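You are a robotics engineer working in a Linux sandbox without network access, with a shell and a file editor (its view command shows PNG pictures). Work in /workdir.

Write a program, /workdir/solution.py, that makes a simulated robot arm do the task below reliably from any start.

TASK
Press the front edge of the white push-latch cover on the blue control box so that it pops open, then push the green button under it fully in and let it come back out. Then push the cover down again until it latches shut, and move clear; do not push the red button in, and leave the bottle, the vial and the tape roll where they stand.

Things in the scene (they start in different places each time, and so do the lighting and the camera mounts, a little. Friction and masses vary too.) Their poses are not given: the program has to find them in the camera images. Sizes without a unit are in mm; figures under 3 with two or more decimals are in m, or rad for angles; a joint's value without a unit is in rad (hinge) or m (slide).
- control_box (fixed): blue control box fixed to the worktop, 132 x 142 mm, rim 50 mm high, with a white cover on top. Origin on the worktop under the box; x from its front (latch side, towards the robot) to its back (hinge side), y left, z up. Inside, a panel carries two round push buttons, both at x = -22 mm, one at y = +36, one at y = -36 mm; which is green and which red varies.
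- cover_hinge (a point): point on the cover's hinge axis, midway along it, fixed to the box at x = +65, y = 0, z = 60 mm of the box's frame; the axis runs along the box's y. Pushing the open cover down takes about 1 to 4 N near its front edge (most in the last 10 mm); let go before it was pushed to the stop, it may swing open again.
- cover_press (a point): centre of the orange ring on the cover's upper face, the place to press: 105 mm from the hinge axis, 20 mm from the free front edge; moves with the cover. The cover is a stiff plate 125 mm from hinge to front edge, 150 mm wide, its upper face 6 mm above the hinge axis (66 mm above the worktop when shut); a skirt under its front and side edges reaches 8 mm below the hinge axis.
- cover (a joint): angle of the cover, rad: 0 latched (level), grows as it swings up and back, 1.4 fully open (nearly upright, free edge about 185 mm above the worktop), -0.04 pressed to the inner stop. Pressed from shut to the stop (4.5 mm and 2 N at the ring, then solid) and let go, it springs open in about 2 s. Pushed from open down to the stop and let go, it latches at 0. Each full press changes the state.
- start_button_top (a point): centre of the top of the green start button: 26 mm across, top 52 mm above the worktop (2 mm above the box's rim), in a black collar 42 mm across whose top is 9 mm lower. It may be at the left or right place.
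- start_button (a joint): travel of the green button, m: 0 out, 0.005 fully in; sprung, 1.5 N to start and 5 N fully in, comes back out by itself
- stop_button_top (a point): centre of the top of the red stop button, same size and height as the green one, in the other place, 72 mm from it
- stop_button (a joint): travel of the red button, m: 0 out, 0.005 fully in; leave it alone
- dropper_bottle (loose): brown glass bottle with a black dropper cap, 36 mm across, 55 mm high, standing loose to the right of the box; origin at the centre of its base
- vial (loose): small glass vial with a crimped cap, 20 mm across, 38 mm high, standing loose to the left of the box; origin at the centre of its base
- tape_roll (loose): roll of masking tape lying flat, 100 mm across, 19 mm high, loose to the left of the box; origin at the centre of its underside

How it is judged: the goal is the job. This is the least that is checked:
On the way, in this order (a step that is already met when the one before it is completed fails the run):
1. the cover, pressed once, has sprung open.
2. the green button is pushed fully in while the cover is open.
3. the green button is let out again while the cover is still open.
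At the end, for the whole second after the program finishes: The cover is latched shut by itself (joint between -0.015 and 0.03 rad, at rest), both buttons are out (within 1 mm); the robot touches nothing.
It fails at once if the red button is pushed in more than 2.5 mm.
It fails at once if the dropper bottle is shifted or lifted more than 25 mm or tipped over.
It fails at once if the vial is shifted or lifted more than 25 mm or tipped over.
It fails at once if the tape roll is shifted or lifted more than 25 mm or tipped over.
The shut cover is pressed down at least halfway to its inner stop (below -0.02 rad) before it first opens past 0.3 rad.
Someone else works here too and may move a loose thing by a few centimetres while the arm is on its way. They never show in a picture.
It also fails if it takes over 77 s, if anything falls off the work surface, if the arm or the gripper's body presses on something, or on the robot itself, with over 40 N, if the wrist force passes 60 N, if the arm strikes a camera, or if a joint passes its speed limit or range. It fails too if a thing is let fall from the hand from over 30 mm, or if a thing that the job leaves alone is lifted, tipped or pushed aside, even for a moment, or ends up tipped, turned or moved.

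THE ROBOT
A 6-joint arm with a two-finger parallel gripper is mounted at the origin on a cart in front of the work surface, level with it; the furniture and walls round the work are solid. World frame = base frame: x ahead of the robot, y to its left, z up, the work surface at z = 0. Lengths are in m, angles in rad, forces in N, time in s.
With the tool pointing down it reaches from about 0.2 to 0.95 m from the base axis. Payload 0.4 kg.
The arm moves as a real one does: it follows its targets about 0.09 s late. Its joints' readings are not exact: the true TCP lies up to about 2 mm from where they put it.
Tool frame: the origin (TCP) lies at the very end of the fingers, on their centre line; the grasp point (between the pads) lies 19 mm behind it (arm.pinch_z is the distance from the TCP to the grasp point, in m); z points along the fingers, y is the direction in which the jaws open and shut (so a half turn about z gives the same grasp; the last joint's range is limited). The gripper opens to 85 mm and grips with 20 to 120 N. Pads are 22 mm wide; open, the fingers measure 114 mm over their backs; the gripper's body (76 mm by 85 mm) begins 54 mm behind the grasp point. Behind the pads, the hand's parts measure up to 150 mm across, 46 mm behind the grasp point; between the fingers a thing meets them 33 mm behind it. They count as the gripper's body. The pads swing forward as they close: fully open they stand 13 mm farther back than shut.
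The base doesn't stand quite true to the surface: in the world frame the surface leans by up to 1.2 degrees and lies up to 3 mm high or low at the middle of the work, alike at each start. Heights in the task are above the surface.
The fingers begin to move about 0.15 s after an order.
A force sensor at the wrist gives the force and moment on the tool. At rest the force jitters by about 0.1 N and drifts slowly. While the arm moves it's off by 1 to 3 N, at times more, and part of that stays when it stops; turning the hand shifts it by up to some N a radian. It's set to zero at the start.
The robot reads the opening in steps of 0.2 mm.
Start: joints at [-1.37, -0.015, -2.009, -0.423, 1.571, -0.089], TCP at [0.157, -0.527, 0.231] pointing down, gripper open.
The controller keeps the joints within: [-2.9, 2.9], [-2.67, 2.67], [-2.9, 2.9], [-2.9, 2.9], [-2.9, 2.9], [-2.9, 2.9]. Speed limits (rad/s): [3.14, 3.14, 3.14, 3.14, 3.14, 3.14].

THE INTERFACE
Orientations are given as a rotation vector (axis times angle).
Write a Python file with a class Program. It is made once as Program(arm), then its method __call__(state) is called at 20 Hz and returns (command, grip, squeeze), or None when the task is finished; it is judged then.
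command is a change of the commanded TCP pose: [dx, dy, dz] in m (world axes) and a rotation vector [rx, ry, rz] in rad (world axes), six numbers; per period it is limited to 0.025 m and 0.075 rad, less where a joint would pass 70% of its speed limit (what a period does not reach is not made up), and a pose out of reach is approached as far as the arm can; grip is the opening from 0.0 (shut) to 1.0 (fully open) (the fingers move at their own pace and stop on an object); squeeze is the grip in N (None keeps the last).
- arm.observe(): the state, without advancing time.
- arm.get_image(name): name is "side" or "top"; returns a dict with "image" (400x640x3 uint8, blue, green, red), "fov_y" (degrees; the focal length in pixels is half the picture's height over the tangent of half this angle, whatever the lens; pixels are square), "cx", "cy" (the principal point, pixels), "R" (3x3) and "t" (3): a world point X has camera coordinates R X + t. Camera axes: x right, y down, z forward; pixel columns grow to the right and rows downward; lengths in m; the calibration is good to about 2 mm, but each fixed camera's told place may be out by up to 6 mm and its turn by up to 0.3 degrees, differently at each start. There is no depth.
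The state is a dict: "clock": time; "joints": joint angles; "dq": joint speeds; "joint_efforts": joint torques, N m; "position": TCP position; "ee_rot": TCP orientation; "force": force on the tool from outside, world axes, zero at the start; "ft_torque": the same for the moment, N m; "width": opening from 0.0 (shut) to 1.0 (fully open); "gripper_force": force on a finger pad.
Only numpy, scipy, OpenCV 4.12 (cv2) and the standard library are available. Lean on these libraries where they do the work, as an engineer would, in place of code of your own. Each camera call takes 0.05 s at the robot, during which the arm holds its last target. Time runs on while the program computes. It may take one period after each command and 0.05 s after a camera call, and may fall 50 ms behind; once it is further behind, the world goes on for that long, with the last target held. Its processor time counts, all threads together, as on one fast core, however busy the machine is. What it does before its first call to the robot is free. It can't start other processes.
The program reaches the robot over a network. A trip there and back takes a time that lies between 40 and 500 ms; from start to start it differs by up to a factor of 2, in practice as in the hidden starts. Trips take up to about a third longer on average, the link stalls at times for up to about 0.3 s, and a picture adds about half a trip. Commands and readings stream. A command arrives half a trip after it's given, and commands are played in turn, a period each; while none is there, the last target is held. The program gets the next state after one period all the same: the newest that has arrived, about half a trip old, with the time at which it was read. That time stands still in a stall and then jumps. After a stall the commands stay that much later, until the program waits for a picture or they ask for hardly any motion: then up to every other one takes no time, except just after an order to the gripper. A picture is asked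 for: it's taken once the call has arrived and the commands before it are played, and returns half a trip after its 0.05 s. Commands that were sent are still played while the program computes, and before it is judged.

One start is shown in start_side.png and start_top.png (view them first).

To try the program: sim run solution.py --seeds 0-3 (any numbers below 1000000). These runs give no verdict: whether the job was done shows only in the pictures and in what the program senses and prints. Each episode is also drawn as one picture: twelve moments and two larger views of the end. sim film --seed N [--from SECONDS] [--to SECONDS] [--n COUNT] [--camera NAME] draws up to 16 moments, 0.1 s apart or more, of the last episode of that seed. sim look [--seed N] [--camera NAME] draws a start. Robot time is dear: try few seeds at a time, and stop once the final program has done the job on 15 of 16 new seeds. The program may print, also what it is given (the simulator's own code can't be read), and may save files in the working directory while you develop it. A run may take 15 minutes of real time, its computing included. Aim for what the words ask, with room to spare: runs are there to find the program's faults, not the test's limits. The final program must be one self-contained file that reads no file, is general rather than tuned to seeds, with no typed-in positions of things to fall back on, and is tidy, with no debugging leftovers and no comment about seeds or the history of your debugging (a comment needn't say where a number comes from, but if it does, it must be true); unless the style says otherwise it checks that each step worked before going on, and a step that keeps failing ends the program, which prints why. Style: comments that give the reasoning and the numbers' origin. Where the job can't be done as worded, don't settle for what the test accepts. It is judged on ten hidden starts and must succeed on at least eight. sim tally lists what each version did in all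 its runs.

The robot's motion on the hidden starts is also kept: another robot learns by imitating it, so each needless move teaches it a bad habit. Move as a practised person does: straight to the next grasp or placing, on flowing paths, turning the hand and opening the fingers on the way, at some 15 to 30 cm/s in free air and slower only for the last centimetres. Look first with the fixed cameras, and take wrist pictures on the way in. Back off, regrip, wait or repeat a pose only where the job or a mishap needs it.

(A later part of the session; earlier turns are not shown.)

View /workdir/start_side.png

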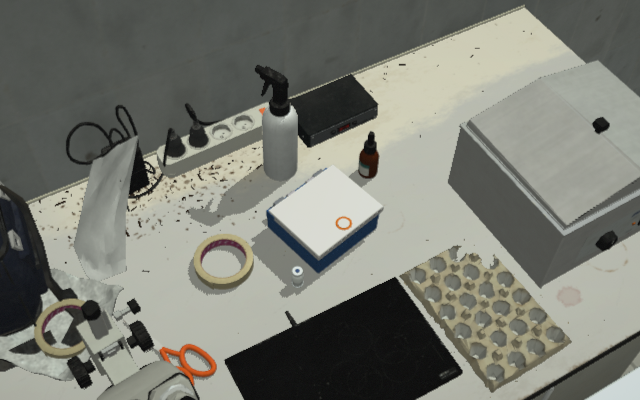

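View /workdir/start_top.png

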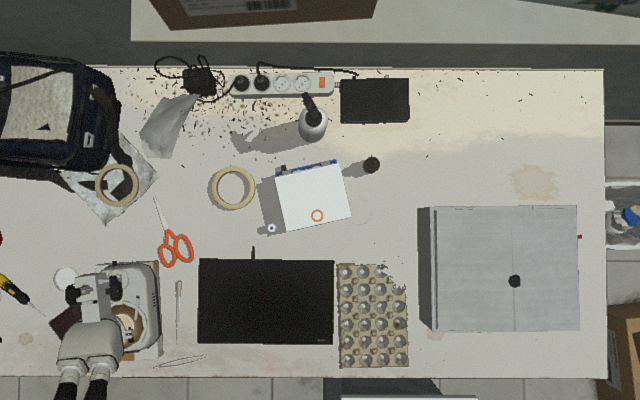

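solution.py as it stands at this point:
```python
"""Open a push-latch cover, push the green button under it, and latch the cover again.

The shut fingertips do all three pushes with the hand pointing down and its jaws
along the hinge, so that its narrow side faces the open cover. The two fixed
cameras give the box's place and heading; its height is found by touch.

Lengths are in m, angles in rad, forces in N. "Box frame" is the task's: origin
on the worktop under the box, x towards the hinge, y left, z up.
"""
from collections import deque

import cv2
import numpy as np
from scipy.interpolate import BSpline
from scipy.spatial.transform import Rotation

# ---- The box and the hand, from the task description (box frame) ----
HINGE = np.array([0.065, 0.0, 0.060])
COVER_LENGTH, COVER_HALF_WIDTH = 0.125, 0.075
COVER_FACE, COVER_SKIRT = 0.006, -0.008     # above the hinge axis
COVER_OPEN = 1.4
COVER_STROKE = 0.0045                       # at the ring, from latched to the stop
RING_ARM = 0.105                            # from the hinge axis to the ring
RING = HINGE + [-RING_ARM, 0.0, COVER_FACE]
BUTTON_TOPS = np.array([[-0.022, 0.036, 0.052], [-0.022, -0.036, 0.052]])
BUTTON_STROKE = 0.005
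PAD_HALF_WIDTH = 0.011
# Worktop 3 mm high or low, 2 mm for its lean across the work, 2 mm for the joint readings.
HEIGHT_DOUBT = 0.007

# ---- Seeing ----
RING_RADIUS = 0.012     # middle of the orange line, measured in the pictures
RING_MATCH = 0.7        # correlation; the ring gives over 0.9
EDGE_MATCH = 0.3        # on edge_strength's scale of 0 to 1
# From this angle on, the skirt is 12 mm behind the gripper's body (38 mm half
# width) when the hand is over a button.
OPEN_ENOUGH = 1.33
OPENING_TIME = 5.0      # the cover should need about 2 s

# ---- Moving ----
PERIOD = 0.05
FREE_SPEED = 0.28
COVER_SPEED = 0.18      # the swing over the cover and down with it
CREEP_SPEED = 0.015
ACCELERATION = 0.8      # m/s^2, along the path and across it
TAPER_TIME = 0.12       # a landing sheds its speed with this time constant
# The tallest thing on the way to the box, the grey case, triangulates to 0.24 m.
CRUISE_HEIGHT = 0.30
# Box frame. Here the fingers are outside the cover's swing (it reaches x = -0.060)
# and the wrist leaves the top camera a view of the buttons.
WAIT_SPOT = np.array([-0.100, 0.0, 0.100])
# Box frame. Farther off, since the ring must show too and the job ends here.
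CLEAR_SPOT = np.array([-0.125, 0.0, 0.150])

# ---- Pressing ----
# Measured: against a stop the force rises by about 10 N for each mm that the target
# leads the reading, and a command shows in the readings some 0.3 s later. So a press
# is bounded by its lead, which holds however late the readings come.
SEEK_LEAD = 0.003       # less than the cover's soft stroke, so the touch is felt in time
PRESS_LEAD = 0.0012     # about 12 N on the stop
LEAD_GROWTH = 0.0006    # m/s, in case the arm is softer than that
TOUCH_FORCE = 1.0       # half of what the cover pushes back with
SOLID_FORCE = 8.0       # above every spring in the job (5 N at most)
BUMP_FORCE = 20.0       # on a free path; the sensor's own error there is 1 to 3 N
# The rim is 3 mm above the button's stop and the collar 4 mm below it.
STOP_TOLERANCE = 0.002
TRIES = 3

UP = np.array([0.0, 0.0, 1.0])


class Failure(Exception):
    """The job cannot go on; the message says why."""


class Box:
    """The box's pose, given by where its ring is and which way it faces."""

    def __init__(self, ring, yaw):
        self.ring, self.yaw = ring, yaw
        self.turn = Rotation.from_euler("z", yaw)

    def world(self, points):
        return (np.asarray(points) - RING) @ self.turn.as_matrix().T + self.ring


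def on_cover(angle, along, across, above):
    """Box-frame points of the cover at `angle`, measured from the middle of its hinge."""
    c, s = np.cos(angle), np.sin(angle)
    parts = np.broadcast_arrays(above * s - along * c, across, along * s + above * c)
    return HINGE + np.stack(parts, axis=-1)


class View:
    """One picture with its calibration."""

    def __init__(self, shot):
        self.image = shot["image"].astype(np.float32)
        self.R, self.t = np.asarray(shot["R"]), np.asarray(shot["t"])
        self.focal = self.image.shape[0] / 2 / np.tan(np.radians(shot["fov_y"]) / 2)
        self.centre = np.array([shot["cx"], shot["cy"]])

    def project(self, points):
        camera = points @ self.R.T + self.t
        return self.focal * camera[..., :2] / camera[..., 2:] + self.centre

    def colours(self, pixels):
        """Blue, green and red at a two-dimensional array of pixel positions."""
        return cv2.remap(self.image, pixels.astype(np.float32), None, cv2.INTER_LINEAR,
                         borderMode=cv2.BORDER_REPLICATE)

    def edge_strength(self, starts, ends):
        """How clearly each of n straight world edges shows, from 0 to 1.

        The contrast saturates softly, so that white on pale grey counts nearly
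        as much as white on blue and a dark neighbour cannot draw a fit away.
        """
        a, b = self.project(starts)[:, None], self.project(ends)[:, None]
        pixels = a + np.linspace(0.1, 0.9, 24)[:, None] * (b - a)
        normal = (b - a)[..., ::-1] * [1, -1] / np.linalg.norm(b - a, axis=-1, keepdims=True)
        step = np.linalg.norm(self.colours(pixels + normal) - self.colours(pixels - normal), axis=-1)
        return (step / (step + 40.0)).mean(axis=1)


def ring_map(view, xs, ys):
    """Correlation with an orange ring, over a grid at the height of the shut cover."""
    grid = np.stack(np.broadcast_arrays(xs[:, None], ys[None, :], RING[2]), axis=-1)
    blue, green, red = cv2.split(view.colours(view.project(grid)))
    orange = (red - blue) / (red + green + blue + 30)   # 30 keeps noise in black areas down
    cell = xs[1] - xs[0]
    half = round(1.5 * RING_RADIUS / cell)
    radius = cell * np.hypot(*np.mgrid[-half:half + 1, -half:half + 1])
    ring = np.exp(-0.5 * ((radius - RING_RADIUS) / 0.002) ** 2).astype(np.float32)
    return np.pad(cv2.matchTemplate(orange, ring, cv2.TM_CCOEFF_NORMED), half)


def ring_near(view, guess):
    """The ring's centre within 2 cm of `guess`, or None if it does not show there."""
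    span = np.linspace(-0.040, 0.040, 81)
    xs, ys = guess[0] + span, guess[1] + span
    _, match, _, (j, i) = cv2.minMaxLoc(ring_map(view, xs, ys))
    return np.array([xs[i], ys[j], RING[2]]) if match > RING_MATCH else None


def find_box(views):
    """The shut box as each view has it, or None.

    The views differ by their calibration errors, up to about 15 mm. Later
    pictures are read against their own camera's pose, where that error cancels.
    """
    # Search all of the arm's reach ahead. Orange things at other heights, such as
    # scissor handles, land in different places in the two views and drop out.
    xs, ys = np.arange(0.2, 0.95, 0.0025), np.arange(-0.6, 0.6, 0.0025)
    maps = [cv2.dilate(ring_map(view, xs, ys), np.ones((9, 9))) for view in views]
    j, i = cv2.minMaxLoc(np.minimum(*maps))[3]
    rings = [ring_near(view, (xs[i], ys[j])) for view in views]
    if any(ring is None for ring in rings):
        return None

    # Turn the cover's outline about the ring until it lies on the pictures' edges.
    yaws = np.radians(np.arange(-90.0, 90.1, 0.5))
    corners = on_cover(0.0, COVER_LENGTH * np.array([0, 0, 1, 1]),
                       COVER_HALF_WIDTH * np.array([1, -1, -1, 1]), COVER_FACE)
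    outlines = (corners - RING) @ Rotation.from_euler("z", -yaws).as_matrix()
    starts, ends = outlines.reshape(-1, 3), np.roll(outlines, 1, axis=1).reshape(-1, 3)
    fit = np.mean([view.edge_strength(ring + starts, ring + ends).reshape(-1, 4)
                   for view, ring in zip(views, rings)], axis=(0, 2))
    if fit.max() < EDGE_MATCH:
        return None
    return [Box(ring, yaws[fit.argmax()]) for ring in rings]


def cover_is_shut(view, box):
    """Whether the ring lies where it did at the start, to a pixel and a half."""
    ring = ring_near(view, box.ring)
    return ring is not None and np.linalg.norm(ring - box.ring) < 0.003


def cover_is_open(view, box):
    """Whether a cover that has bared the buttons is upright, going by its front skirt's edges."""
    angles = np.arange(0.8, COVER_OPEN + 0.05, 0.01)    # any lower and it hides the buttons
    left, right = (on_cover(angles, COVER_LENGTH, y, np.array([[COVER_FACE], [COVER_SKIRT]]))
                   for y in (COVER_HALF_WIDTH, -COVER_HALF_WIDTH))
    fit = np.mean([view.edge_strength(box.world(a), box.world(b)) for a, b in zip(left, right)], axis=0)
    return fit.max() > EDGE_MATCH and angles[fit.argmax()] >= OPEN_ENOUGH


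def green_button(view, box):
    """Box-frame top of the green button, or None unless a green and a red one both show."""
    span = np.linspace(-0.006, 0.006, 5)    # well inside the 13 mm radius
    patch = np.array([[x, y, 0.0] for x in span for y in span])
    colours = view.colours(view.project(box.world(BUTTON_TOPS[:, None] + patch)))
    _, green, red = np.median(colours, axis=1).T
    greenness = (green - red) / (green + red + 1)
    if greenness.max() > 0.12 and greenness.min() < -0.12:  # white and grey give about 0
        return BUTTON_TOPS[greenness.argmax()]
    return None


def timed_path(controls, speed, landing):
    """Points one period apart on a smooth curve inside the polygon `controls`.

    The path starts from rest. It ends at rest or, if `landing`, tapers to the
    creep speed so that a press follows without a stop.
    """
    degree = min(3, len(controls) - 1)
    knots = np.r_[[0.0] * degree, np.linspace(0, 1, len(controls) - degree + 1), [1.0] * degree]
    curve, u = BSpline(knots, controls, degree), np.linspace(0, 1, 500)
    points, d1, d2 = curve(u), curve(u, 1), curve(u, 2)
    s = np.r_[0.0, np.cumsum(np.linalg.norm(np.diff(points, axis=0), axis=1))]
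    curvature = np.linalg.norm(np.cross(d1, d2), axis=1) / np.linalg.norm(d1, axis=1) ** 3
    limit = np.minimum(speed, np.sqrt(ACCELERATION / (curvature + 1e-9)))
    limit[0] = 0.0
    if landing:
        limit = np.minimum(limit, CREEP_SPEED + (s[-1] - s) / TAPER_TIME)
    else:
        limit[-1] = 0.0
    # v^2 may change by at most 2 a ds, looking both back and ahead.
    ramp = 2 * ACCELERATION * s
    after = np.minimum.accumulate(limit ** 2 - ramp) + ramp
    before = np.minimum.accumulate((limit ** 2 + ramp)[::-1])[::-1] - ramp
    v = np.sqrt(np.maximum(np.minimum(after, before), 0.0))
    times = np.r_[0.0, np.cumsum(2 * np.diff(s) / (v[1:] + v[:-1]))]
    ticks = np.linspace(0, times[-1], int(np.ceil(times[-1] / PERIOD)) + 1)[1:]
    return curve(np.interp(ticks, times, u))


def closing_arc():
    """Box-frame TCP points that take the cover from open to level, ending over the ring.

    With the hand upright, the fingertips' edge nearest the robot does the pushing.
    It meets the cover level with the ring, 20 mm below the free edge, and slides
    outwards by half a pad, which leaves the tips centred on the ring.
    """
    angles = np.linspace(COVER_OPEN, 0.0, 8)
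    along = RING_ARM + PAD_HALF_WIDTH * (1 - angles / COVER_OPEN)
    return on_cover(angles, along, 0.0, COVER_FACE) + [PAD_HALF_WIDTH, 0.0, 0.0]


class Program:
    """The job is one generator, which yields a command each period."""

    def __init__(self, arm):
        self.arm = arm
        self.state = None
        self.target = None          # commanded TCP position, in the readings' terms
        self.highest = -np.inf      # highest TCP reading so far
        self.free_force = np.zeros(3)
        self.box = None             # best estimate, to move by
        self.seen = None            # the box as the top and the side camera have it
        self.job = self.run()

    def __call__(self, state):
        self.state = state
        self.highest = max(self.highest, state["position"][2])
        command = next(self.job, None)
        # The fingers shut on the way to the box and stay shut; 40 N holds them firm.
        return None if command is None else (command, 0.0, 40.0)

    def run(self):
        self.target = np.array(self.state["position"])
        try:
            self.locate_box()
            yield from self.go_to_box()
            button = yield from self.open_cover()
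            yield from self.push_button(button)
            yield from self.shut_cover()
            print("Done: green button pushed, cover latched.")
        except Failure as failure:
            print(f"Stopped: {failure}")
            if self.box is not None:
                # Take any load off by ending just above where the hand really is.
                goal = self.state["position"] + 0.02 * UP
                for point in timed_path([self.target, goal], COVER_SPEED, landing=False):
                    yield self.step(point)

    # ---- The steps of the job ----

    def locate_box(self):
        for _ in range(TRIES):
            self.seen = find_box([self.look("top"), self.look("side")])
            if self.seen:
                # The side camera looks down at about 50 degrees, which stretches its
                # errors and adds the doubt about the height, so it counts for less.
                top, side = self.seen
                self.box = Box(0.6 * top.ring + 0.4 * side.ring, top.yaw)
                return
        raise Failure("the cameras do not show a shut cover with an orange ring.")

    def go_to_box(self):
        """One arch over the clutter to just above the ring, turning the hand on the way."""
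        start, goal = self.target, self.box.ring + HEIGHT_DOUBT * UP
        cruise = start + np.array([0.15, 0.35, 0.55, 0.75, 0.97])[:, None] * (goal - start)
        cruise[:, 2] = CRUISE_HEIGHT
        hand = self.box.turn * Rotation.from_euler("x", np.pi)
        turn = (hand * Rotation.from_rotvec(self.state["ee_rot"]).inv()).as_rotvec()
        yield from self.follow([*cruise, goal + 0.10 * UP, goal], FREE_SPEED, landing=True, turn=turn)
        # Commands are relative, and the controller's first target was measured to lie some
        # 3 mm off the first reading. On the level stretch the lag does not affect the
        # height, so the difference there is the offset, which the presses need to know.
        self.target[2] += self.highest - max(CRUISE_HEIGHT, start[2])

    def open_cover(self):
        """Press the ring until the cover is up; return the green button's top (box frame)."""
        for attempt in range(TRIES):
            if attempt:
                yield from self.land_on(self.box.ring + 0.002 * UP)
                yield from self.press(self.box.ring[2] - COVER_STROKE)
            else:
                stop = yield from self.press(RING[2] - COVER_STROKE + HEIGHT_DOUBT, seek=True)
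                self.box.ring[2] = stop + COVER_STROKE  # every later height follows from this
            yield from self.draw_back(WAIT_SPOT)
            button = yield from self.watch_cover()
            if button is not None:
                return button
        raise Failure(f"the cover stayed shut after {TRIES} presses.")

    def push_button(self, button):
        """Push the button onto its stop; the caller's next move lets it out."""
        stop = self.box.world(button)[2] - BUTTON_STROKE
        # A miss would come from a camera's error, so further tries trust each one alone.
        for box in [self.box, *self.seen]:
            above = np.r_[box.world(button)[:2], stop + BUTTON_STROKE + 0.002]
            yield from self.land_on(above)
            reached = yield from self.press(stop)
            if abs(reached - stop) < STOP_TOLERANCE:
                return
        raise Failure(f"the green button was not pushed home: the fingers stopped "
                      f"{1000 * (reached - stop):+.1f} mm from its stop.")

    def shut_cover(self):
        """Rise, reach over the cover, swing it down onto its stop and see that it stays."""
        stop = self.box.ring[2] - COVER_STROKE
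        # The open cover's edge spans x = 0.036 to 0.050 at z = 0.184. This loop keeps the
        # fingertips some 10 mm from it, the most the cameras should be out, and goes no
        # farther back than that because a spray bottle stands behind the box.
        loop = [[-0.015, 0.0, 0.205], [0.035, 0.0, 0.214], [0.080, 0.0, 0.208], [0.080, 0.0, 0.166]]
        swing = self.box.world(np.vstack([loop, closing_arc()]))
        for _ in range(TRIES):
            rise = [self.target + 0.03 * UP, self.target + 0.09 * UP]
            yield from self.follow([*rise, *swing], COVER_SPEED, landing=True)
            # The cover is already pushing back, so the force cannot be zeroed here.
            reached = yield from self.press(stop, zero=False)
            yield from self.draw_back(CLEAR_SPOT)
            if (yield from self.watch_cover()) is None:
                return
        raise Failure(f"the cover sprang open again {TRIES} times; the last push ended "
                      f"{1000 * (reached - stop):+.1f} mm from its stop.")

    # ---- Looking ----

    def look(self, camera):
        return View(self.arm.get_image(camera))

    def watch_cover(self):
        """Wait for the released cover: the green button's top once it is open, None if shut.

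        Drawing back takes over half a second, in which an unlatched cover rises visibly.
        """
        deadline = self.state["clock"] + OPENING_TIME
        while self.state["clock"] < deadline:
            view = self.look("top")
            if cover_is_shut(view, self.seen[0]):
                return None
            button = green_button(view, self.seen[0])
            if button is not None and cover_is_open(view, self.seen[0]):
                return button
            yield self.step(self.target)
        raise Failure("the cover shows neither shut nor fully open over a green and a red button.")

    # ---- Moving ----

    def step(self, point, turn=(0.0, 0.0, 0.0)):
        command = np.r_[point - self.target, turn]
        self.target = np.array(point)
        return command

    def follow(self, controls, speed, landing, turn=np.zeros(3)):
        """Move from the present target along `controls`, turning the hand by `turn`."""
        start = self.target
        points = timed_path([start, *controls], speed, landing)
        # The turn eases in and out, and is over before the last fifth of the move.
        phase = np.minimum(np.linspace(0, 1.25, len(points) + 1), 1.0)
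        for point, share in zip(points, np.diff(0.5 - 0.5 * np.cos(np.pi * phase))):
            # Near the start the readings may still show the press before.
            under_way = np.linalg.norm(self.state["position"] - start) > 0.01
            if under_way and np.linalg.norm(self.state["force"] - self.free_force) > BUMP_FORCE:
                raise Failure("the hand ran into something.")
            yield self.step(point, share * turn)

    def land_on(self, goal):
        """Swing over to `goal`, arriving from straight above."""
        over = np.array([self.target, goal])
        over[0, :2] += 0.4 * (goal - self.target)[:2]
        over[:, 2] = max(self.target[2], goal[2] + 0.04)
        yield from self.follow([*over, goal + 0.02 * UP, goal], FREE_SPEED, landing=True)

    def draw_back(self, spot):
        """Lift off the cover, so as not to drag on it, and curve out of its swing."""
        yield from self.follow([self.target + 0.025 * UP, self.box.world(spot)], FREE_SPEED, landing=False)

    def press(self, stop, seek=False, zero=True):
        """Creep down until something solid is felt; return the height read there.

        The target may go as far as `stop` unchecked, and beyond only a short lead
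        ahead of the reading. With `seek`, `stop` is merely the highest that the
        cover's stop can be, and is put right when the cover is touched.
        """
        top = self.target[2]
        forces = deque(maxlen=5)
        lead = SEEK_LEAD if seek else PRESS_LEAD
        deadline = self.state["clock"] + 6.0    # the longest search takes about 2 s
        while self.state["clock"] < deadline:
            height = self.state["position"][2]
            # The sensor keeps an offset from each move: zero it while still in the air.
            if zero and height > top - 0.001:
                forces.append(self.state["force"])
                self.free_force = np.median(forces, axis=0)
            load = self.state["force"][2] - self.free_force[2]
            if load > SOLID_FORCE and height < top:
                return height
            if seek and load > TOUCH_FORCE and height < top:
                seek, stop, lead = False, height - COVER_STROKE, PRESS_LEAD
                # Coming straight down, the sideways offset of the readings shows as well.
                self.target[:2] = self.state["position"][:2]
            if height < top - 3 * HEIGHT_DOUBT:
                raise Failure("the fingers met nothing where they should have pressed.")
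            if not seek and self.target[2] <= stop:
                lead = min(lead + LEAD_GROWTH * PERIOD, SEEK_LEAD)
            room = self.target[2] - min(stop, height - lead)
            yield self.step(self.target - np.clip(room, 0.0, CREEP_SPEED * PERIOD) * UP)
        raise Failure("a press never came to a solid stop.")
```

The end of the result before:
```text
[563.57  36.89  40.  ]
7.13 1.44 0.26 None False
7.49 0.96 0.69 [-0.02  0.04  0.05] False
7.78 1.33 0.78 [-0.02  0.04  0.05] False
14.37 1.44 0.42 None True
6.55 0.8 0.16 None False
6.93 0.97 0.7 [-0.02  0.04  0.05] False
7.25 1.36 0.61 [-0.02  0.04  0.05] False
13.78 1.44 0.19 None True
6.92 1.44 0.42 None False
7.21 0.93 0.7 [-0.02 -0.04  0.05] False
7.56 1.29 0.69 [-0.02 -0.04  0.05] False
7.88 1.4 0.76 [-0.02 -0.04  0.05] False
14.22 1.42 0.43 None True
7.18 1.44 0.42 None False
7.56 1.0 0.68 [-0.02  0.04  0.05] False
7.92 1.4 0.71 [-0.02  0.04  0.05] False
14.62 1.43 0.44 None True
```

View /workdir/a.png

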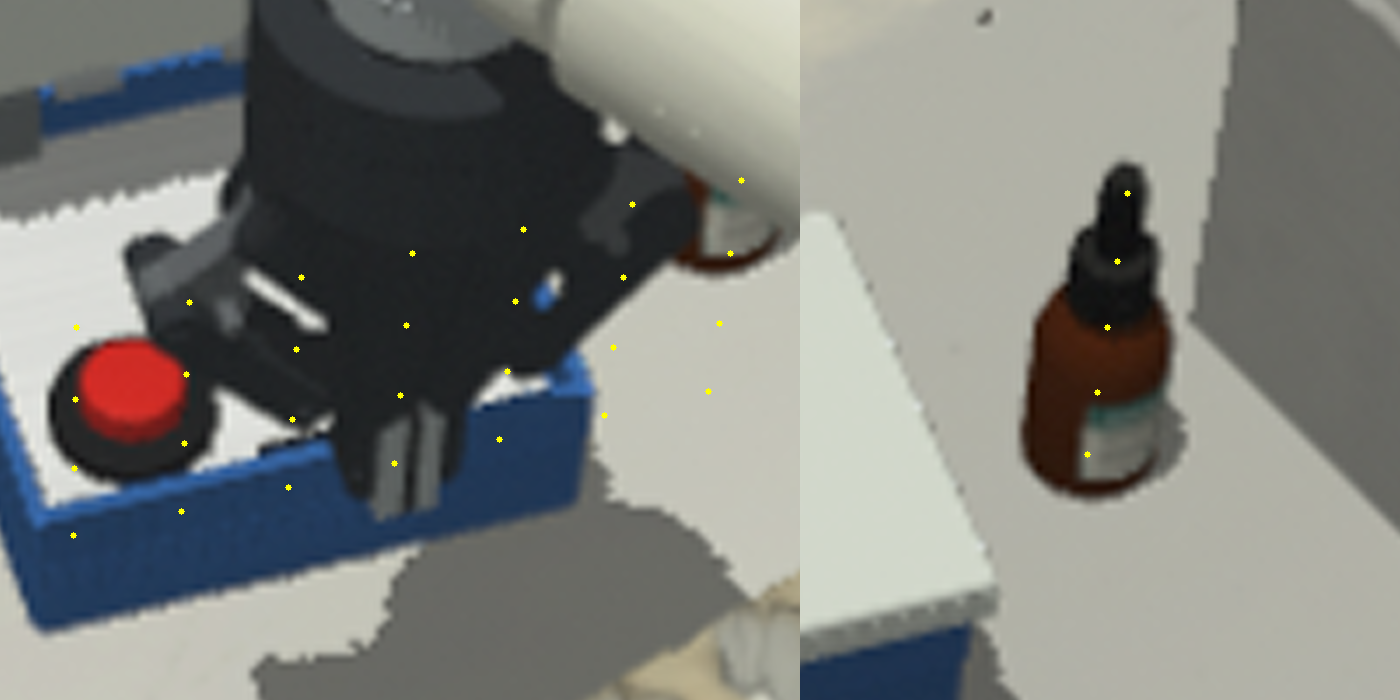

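```bash
cd /workdir; python3 - <<'E'
s=open('solution.py').read()
def rep(a,b):
    global s
    assert s.count(a)==1,a
    s=s.replace(a,b)
rep('''# From this angle on, the skirt is 12 mm behind the gripper's body (38 mm half
# width) when the hand is over a button.
OPEN_ENOUGH = 1.33''','''# From this angle on, the skirt is over 5 mm behind the gripper's body (38 mm half
# width) with the hand over a button, and the cover opens further while the hand comes.
OPEN_ENOUGH = 1.28''')
rep("PRESS_LEAD = 0.0012     # about 12 N on the stop","PRESS_LEAD = 0.0012     # nominally 12 N on the stop")
rep('''            button = yield from self.watch_cover()
''','''            # Pressing on a cover that is only slow to rise would latch it again.
            button = yield from self.watch_cover(patience=1.0)
''')
rep('''            if (yield from self.watch_cover()) is None:''','''            # Drawing back has taken most of a second: an unlatched cover is well up by now.
            if (yield from self.watch_cover(patience=0.0)) is None:''')
rep('''    def watch_cover(self):
        """Wait for the released cover: the green button's top once it is open, None if shut.

        Drawing back takes over half a second, in which an unlatched cover rises visibly.
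        """
        deadline = self.state["clock"] + OPENING_TIME
        while self.state["clock"] < deadline:
            view = self.look("top")
            if cover_is_shut(view, self.seen[0]):
''','''    def watch_cover(self, patience):
        """Watch the released cover from above.

        Returns the green button's top once the cover is open, or None if it is
        still shut after `patience` seconds.
        """
        began = self.state["clock"]
        while (waited := self.state["clock"] - began) < OPENING_TIME:
            view = self.look("top")
            if waited >= patience and cover_is_shut(view, self.seen[0]):
''')
rep('''        top = self.target[2]
''','''        top = untouched = self.target[2]
''')
rep('''                seek, stop, lead = False, height - COVER_STROKE, PRESS_LEAD
''','''                # Count from the last reading without a touch: this one may come after a stall.
                seek, stop, lead = False, untouched - COVER_STROKE, PRESS_LEAD
''')
rep('''            if height < top - 3 * HEIGHT_DOUBT:''','''            untouched = min(height, top)
            if height < top - 3 * HEIGHT_DOUBT:''')
rep('''height, so the difference there is the offset, which the presses need to know.''','''height, so the difference there gives the offset to about 1 mm, for the presses.''')
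open('solution.py','w').write(s)
E
cat solution.py tail.py > fault.py; cat >> fault.py <<'E'
_Q=Program
class Program(_Q):
    n=0
    def press(s,stop,**k):
        s.n+=1
        if s.n==1:   # no real press
            return 0.0590
            yield
        if s.n==3:   # pretend miss
            r=yield from super().press(stop,**k); return r-0.004
        if s.n==5:   # closing stops short
            return stop+.0045
        return (yield from super().press(stop,**k))
E
sim run fault.py --seeds 4-4
```

```text
seed 4: ran (24.07 s)
  peaks (forces smoothed over 0.04 s; joint_speed as a share of its limit): {'wrist_N': 19.36, 'joint_speed': 0.23}
  printed:
    press t 7.38-8.18 stop 59.0 reached 58.8 target 57.5 [ 0.9 -0.1 -0.1]
    press t 10.81-11.55 stop 44.5 reached 45.0 target 43.7 [ 0.9 -0.1 -0. ]
    press t 12.55-13.26 stop 44.5 reached 44.9 target 43.7 [ 1.  -0.2  0. ]
    press t 20.82-21.45 stop 59.0 reached 58.8 target 57.5 [ 1.  -0.2  0. ]
    Done: green button pushed, cover latched.
    highest 303.6 seen [array([562.5, 210. ,  66. ]), array([563.5, 211. ,  66. ])] -13.0 shots [0.17, 0.35, 5.47, 5.73, 5.98, 6.22, 6.48, 9.05, 9.32, 9.56, 9.81, 17.26, 17.52, 17.76, 22.54]
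seed 4 drawn, picture: /workdir/pics/film_14_4.png
1 run
```

View /workdir/pics/film_14_4.png

```bash
cd /workdir; sim run solution.py --seeds 100-107
```

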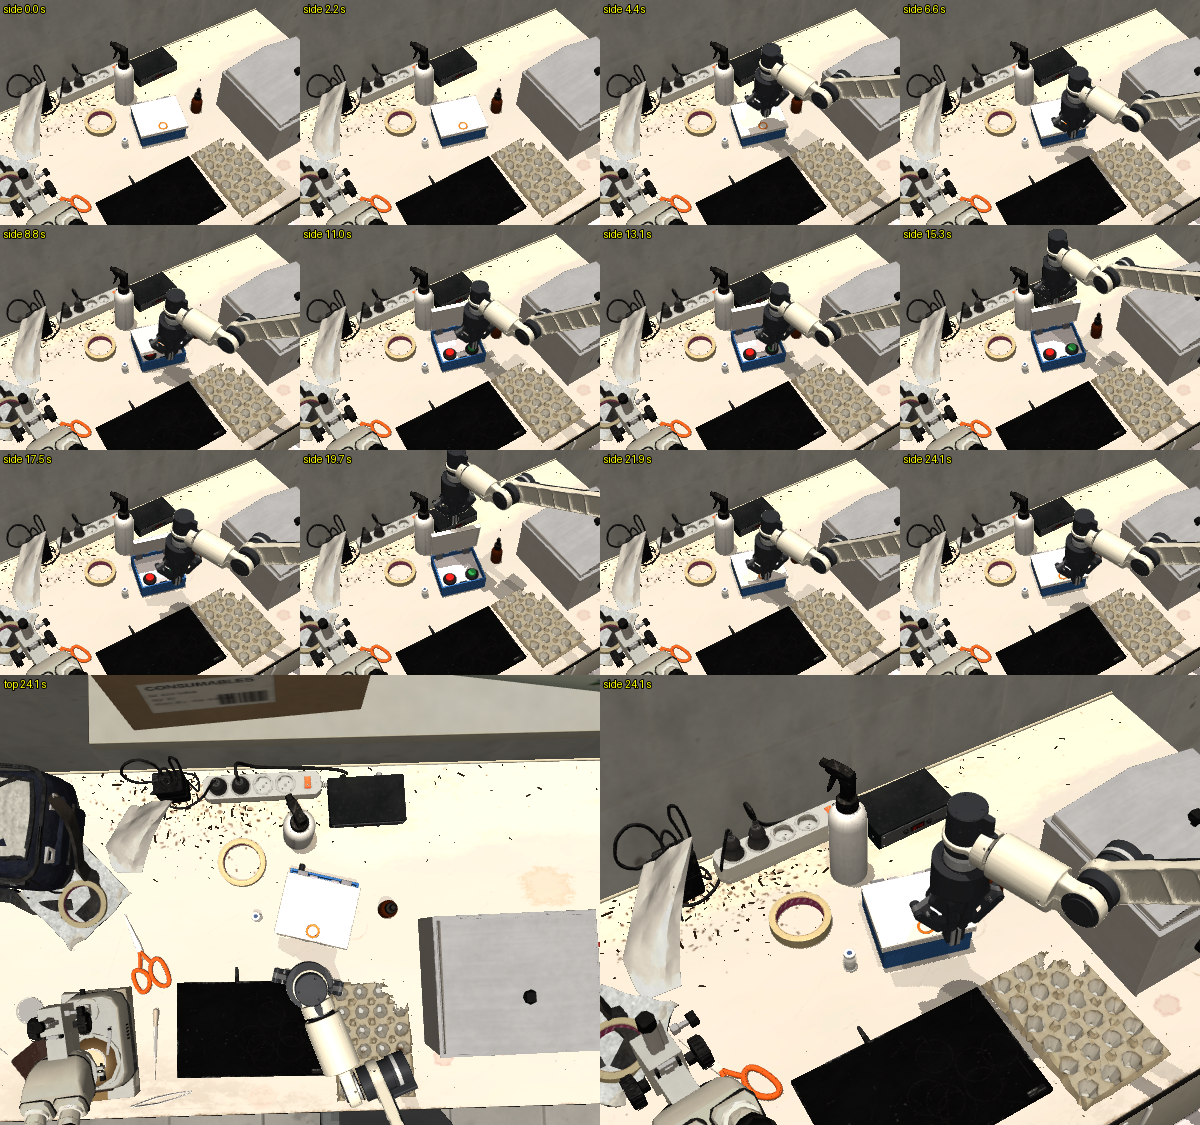

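```text
seed 100: ran (15.32 s)
  peaks (forces smoothed over 0.04 s; joint_speed as a share of its limit): {'wrist_N': 21.2, 'joint_speed': 0.27}
  printed:
    Done: green button pushed, cover latched.
seed 101: ran (15.72 s)
  peaks (forces smoothed over 0.04 s; joint_speed as a share of its limit): {'wrist_N': 25.1, 'joint_speed': 0.25}
  printed:
    Done: green button pushed, cover latched.
seed 102: ran (15.37 s)
  peaks (forces smoothed over 0.04 s; joint_speed as a share of its limit): {'wrist_N': 18.48, 'joint_speed': 0.24}
  printed:
    Done: green button pushed, cover latched.
seed 103: ran (16.5 s)
  peaks (forces smoothed over 0.04 s; joint_speed as a share of its limit): {'wrist_N': 26.22, 'joint_speed': 0.27}
  printed:
    Done: green button pushed, cover latched.
seed 104: ran (15.35 s)
  peaks (forces smoothed over 0.04 s; joint_speed as a share of its limit): {'wrist_N': 23.02, 'joint_speed': 0.23}
  printed:
    Done: green button pushed, cover latched.
seed 105: ran (16.71 s)
  peaks (forces smoothed over 0.04 s; joint_speed as a share of its limit): {'wrist_N': 22.58, 'joint_speed': 0.26}
  printed:
    Done: green button pushed, cover latched.
seed 106: ran (16.42 s)
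  peaks (forces smoothed over 0.04 s; joint_speed as a share of its limit): {'wrist_N': 23.1, 'joint_speed': 0.24}
  printed:
    Done: green button pushed, cover latched.
seed 107: ran (15.97 s)
  peaks (forces smoothed over 0.04 s; joint_speed as a share of its limit): {'wrist_N': 20.22, 'joint_speed': 0.26}
  printed:
    Done: green button pushed, cover latched.
seed 100 drawn, picture: /workdir/pics/film_22_100.png
seed 101 drawn, picture: /workdir/pics/film_22_101.png
seed 102 drawn, picture: /workdir/pics/film_22_102.png
seed 103 drawn, picture: /workdir/pics/film_22_103.png
seed 104 drawn, picture: /workdir/pics/film_22_104.png
seed 105 drawn, picture: /workdir/pics/film_22_105.png
seed 106 drawn, picture: /workdir/pics/film_22_106.png
seed 107 drawn, picture: /workdir/pics/film_22_107.png
8 run
```

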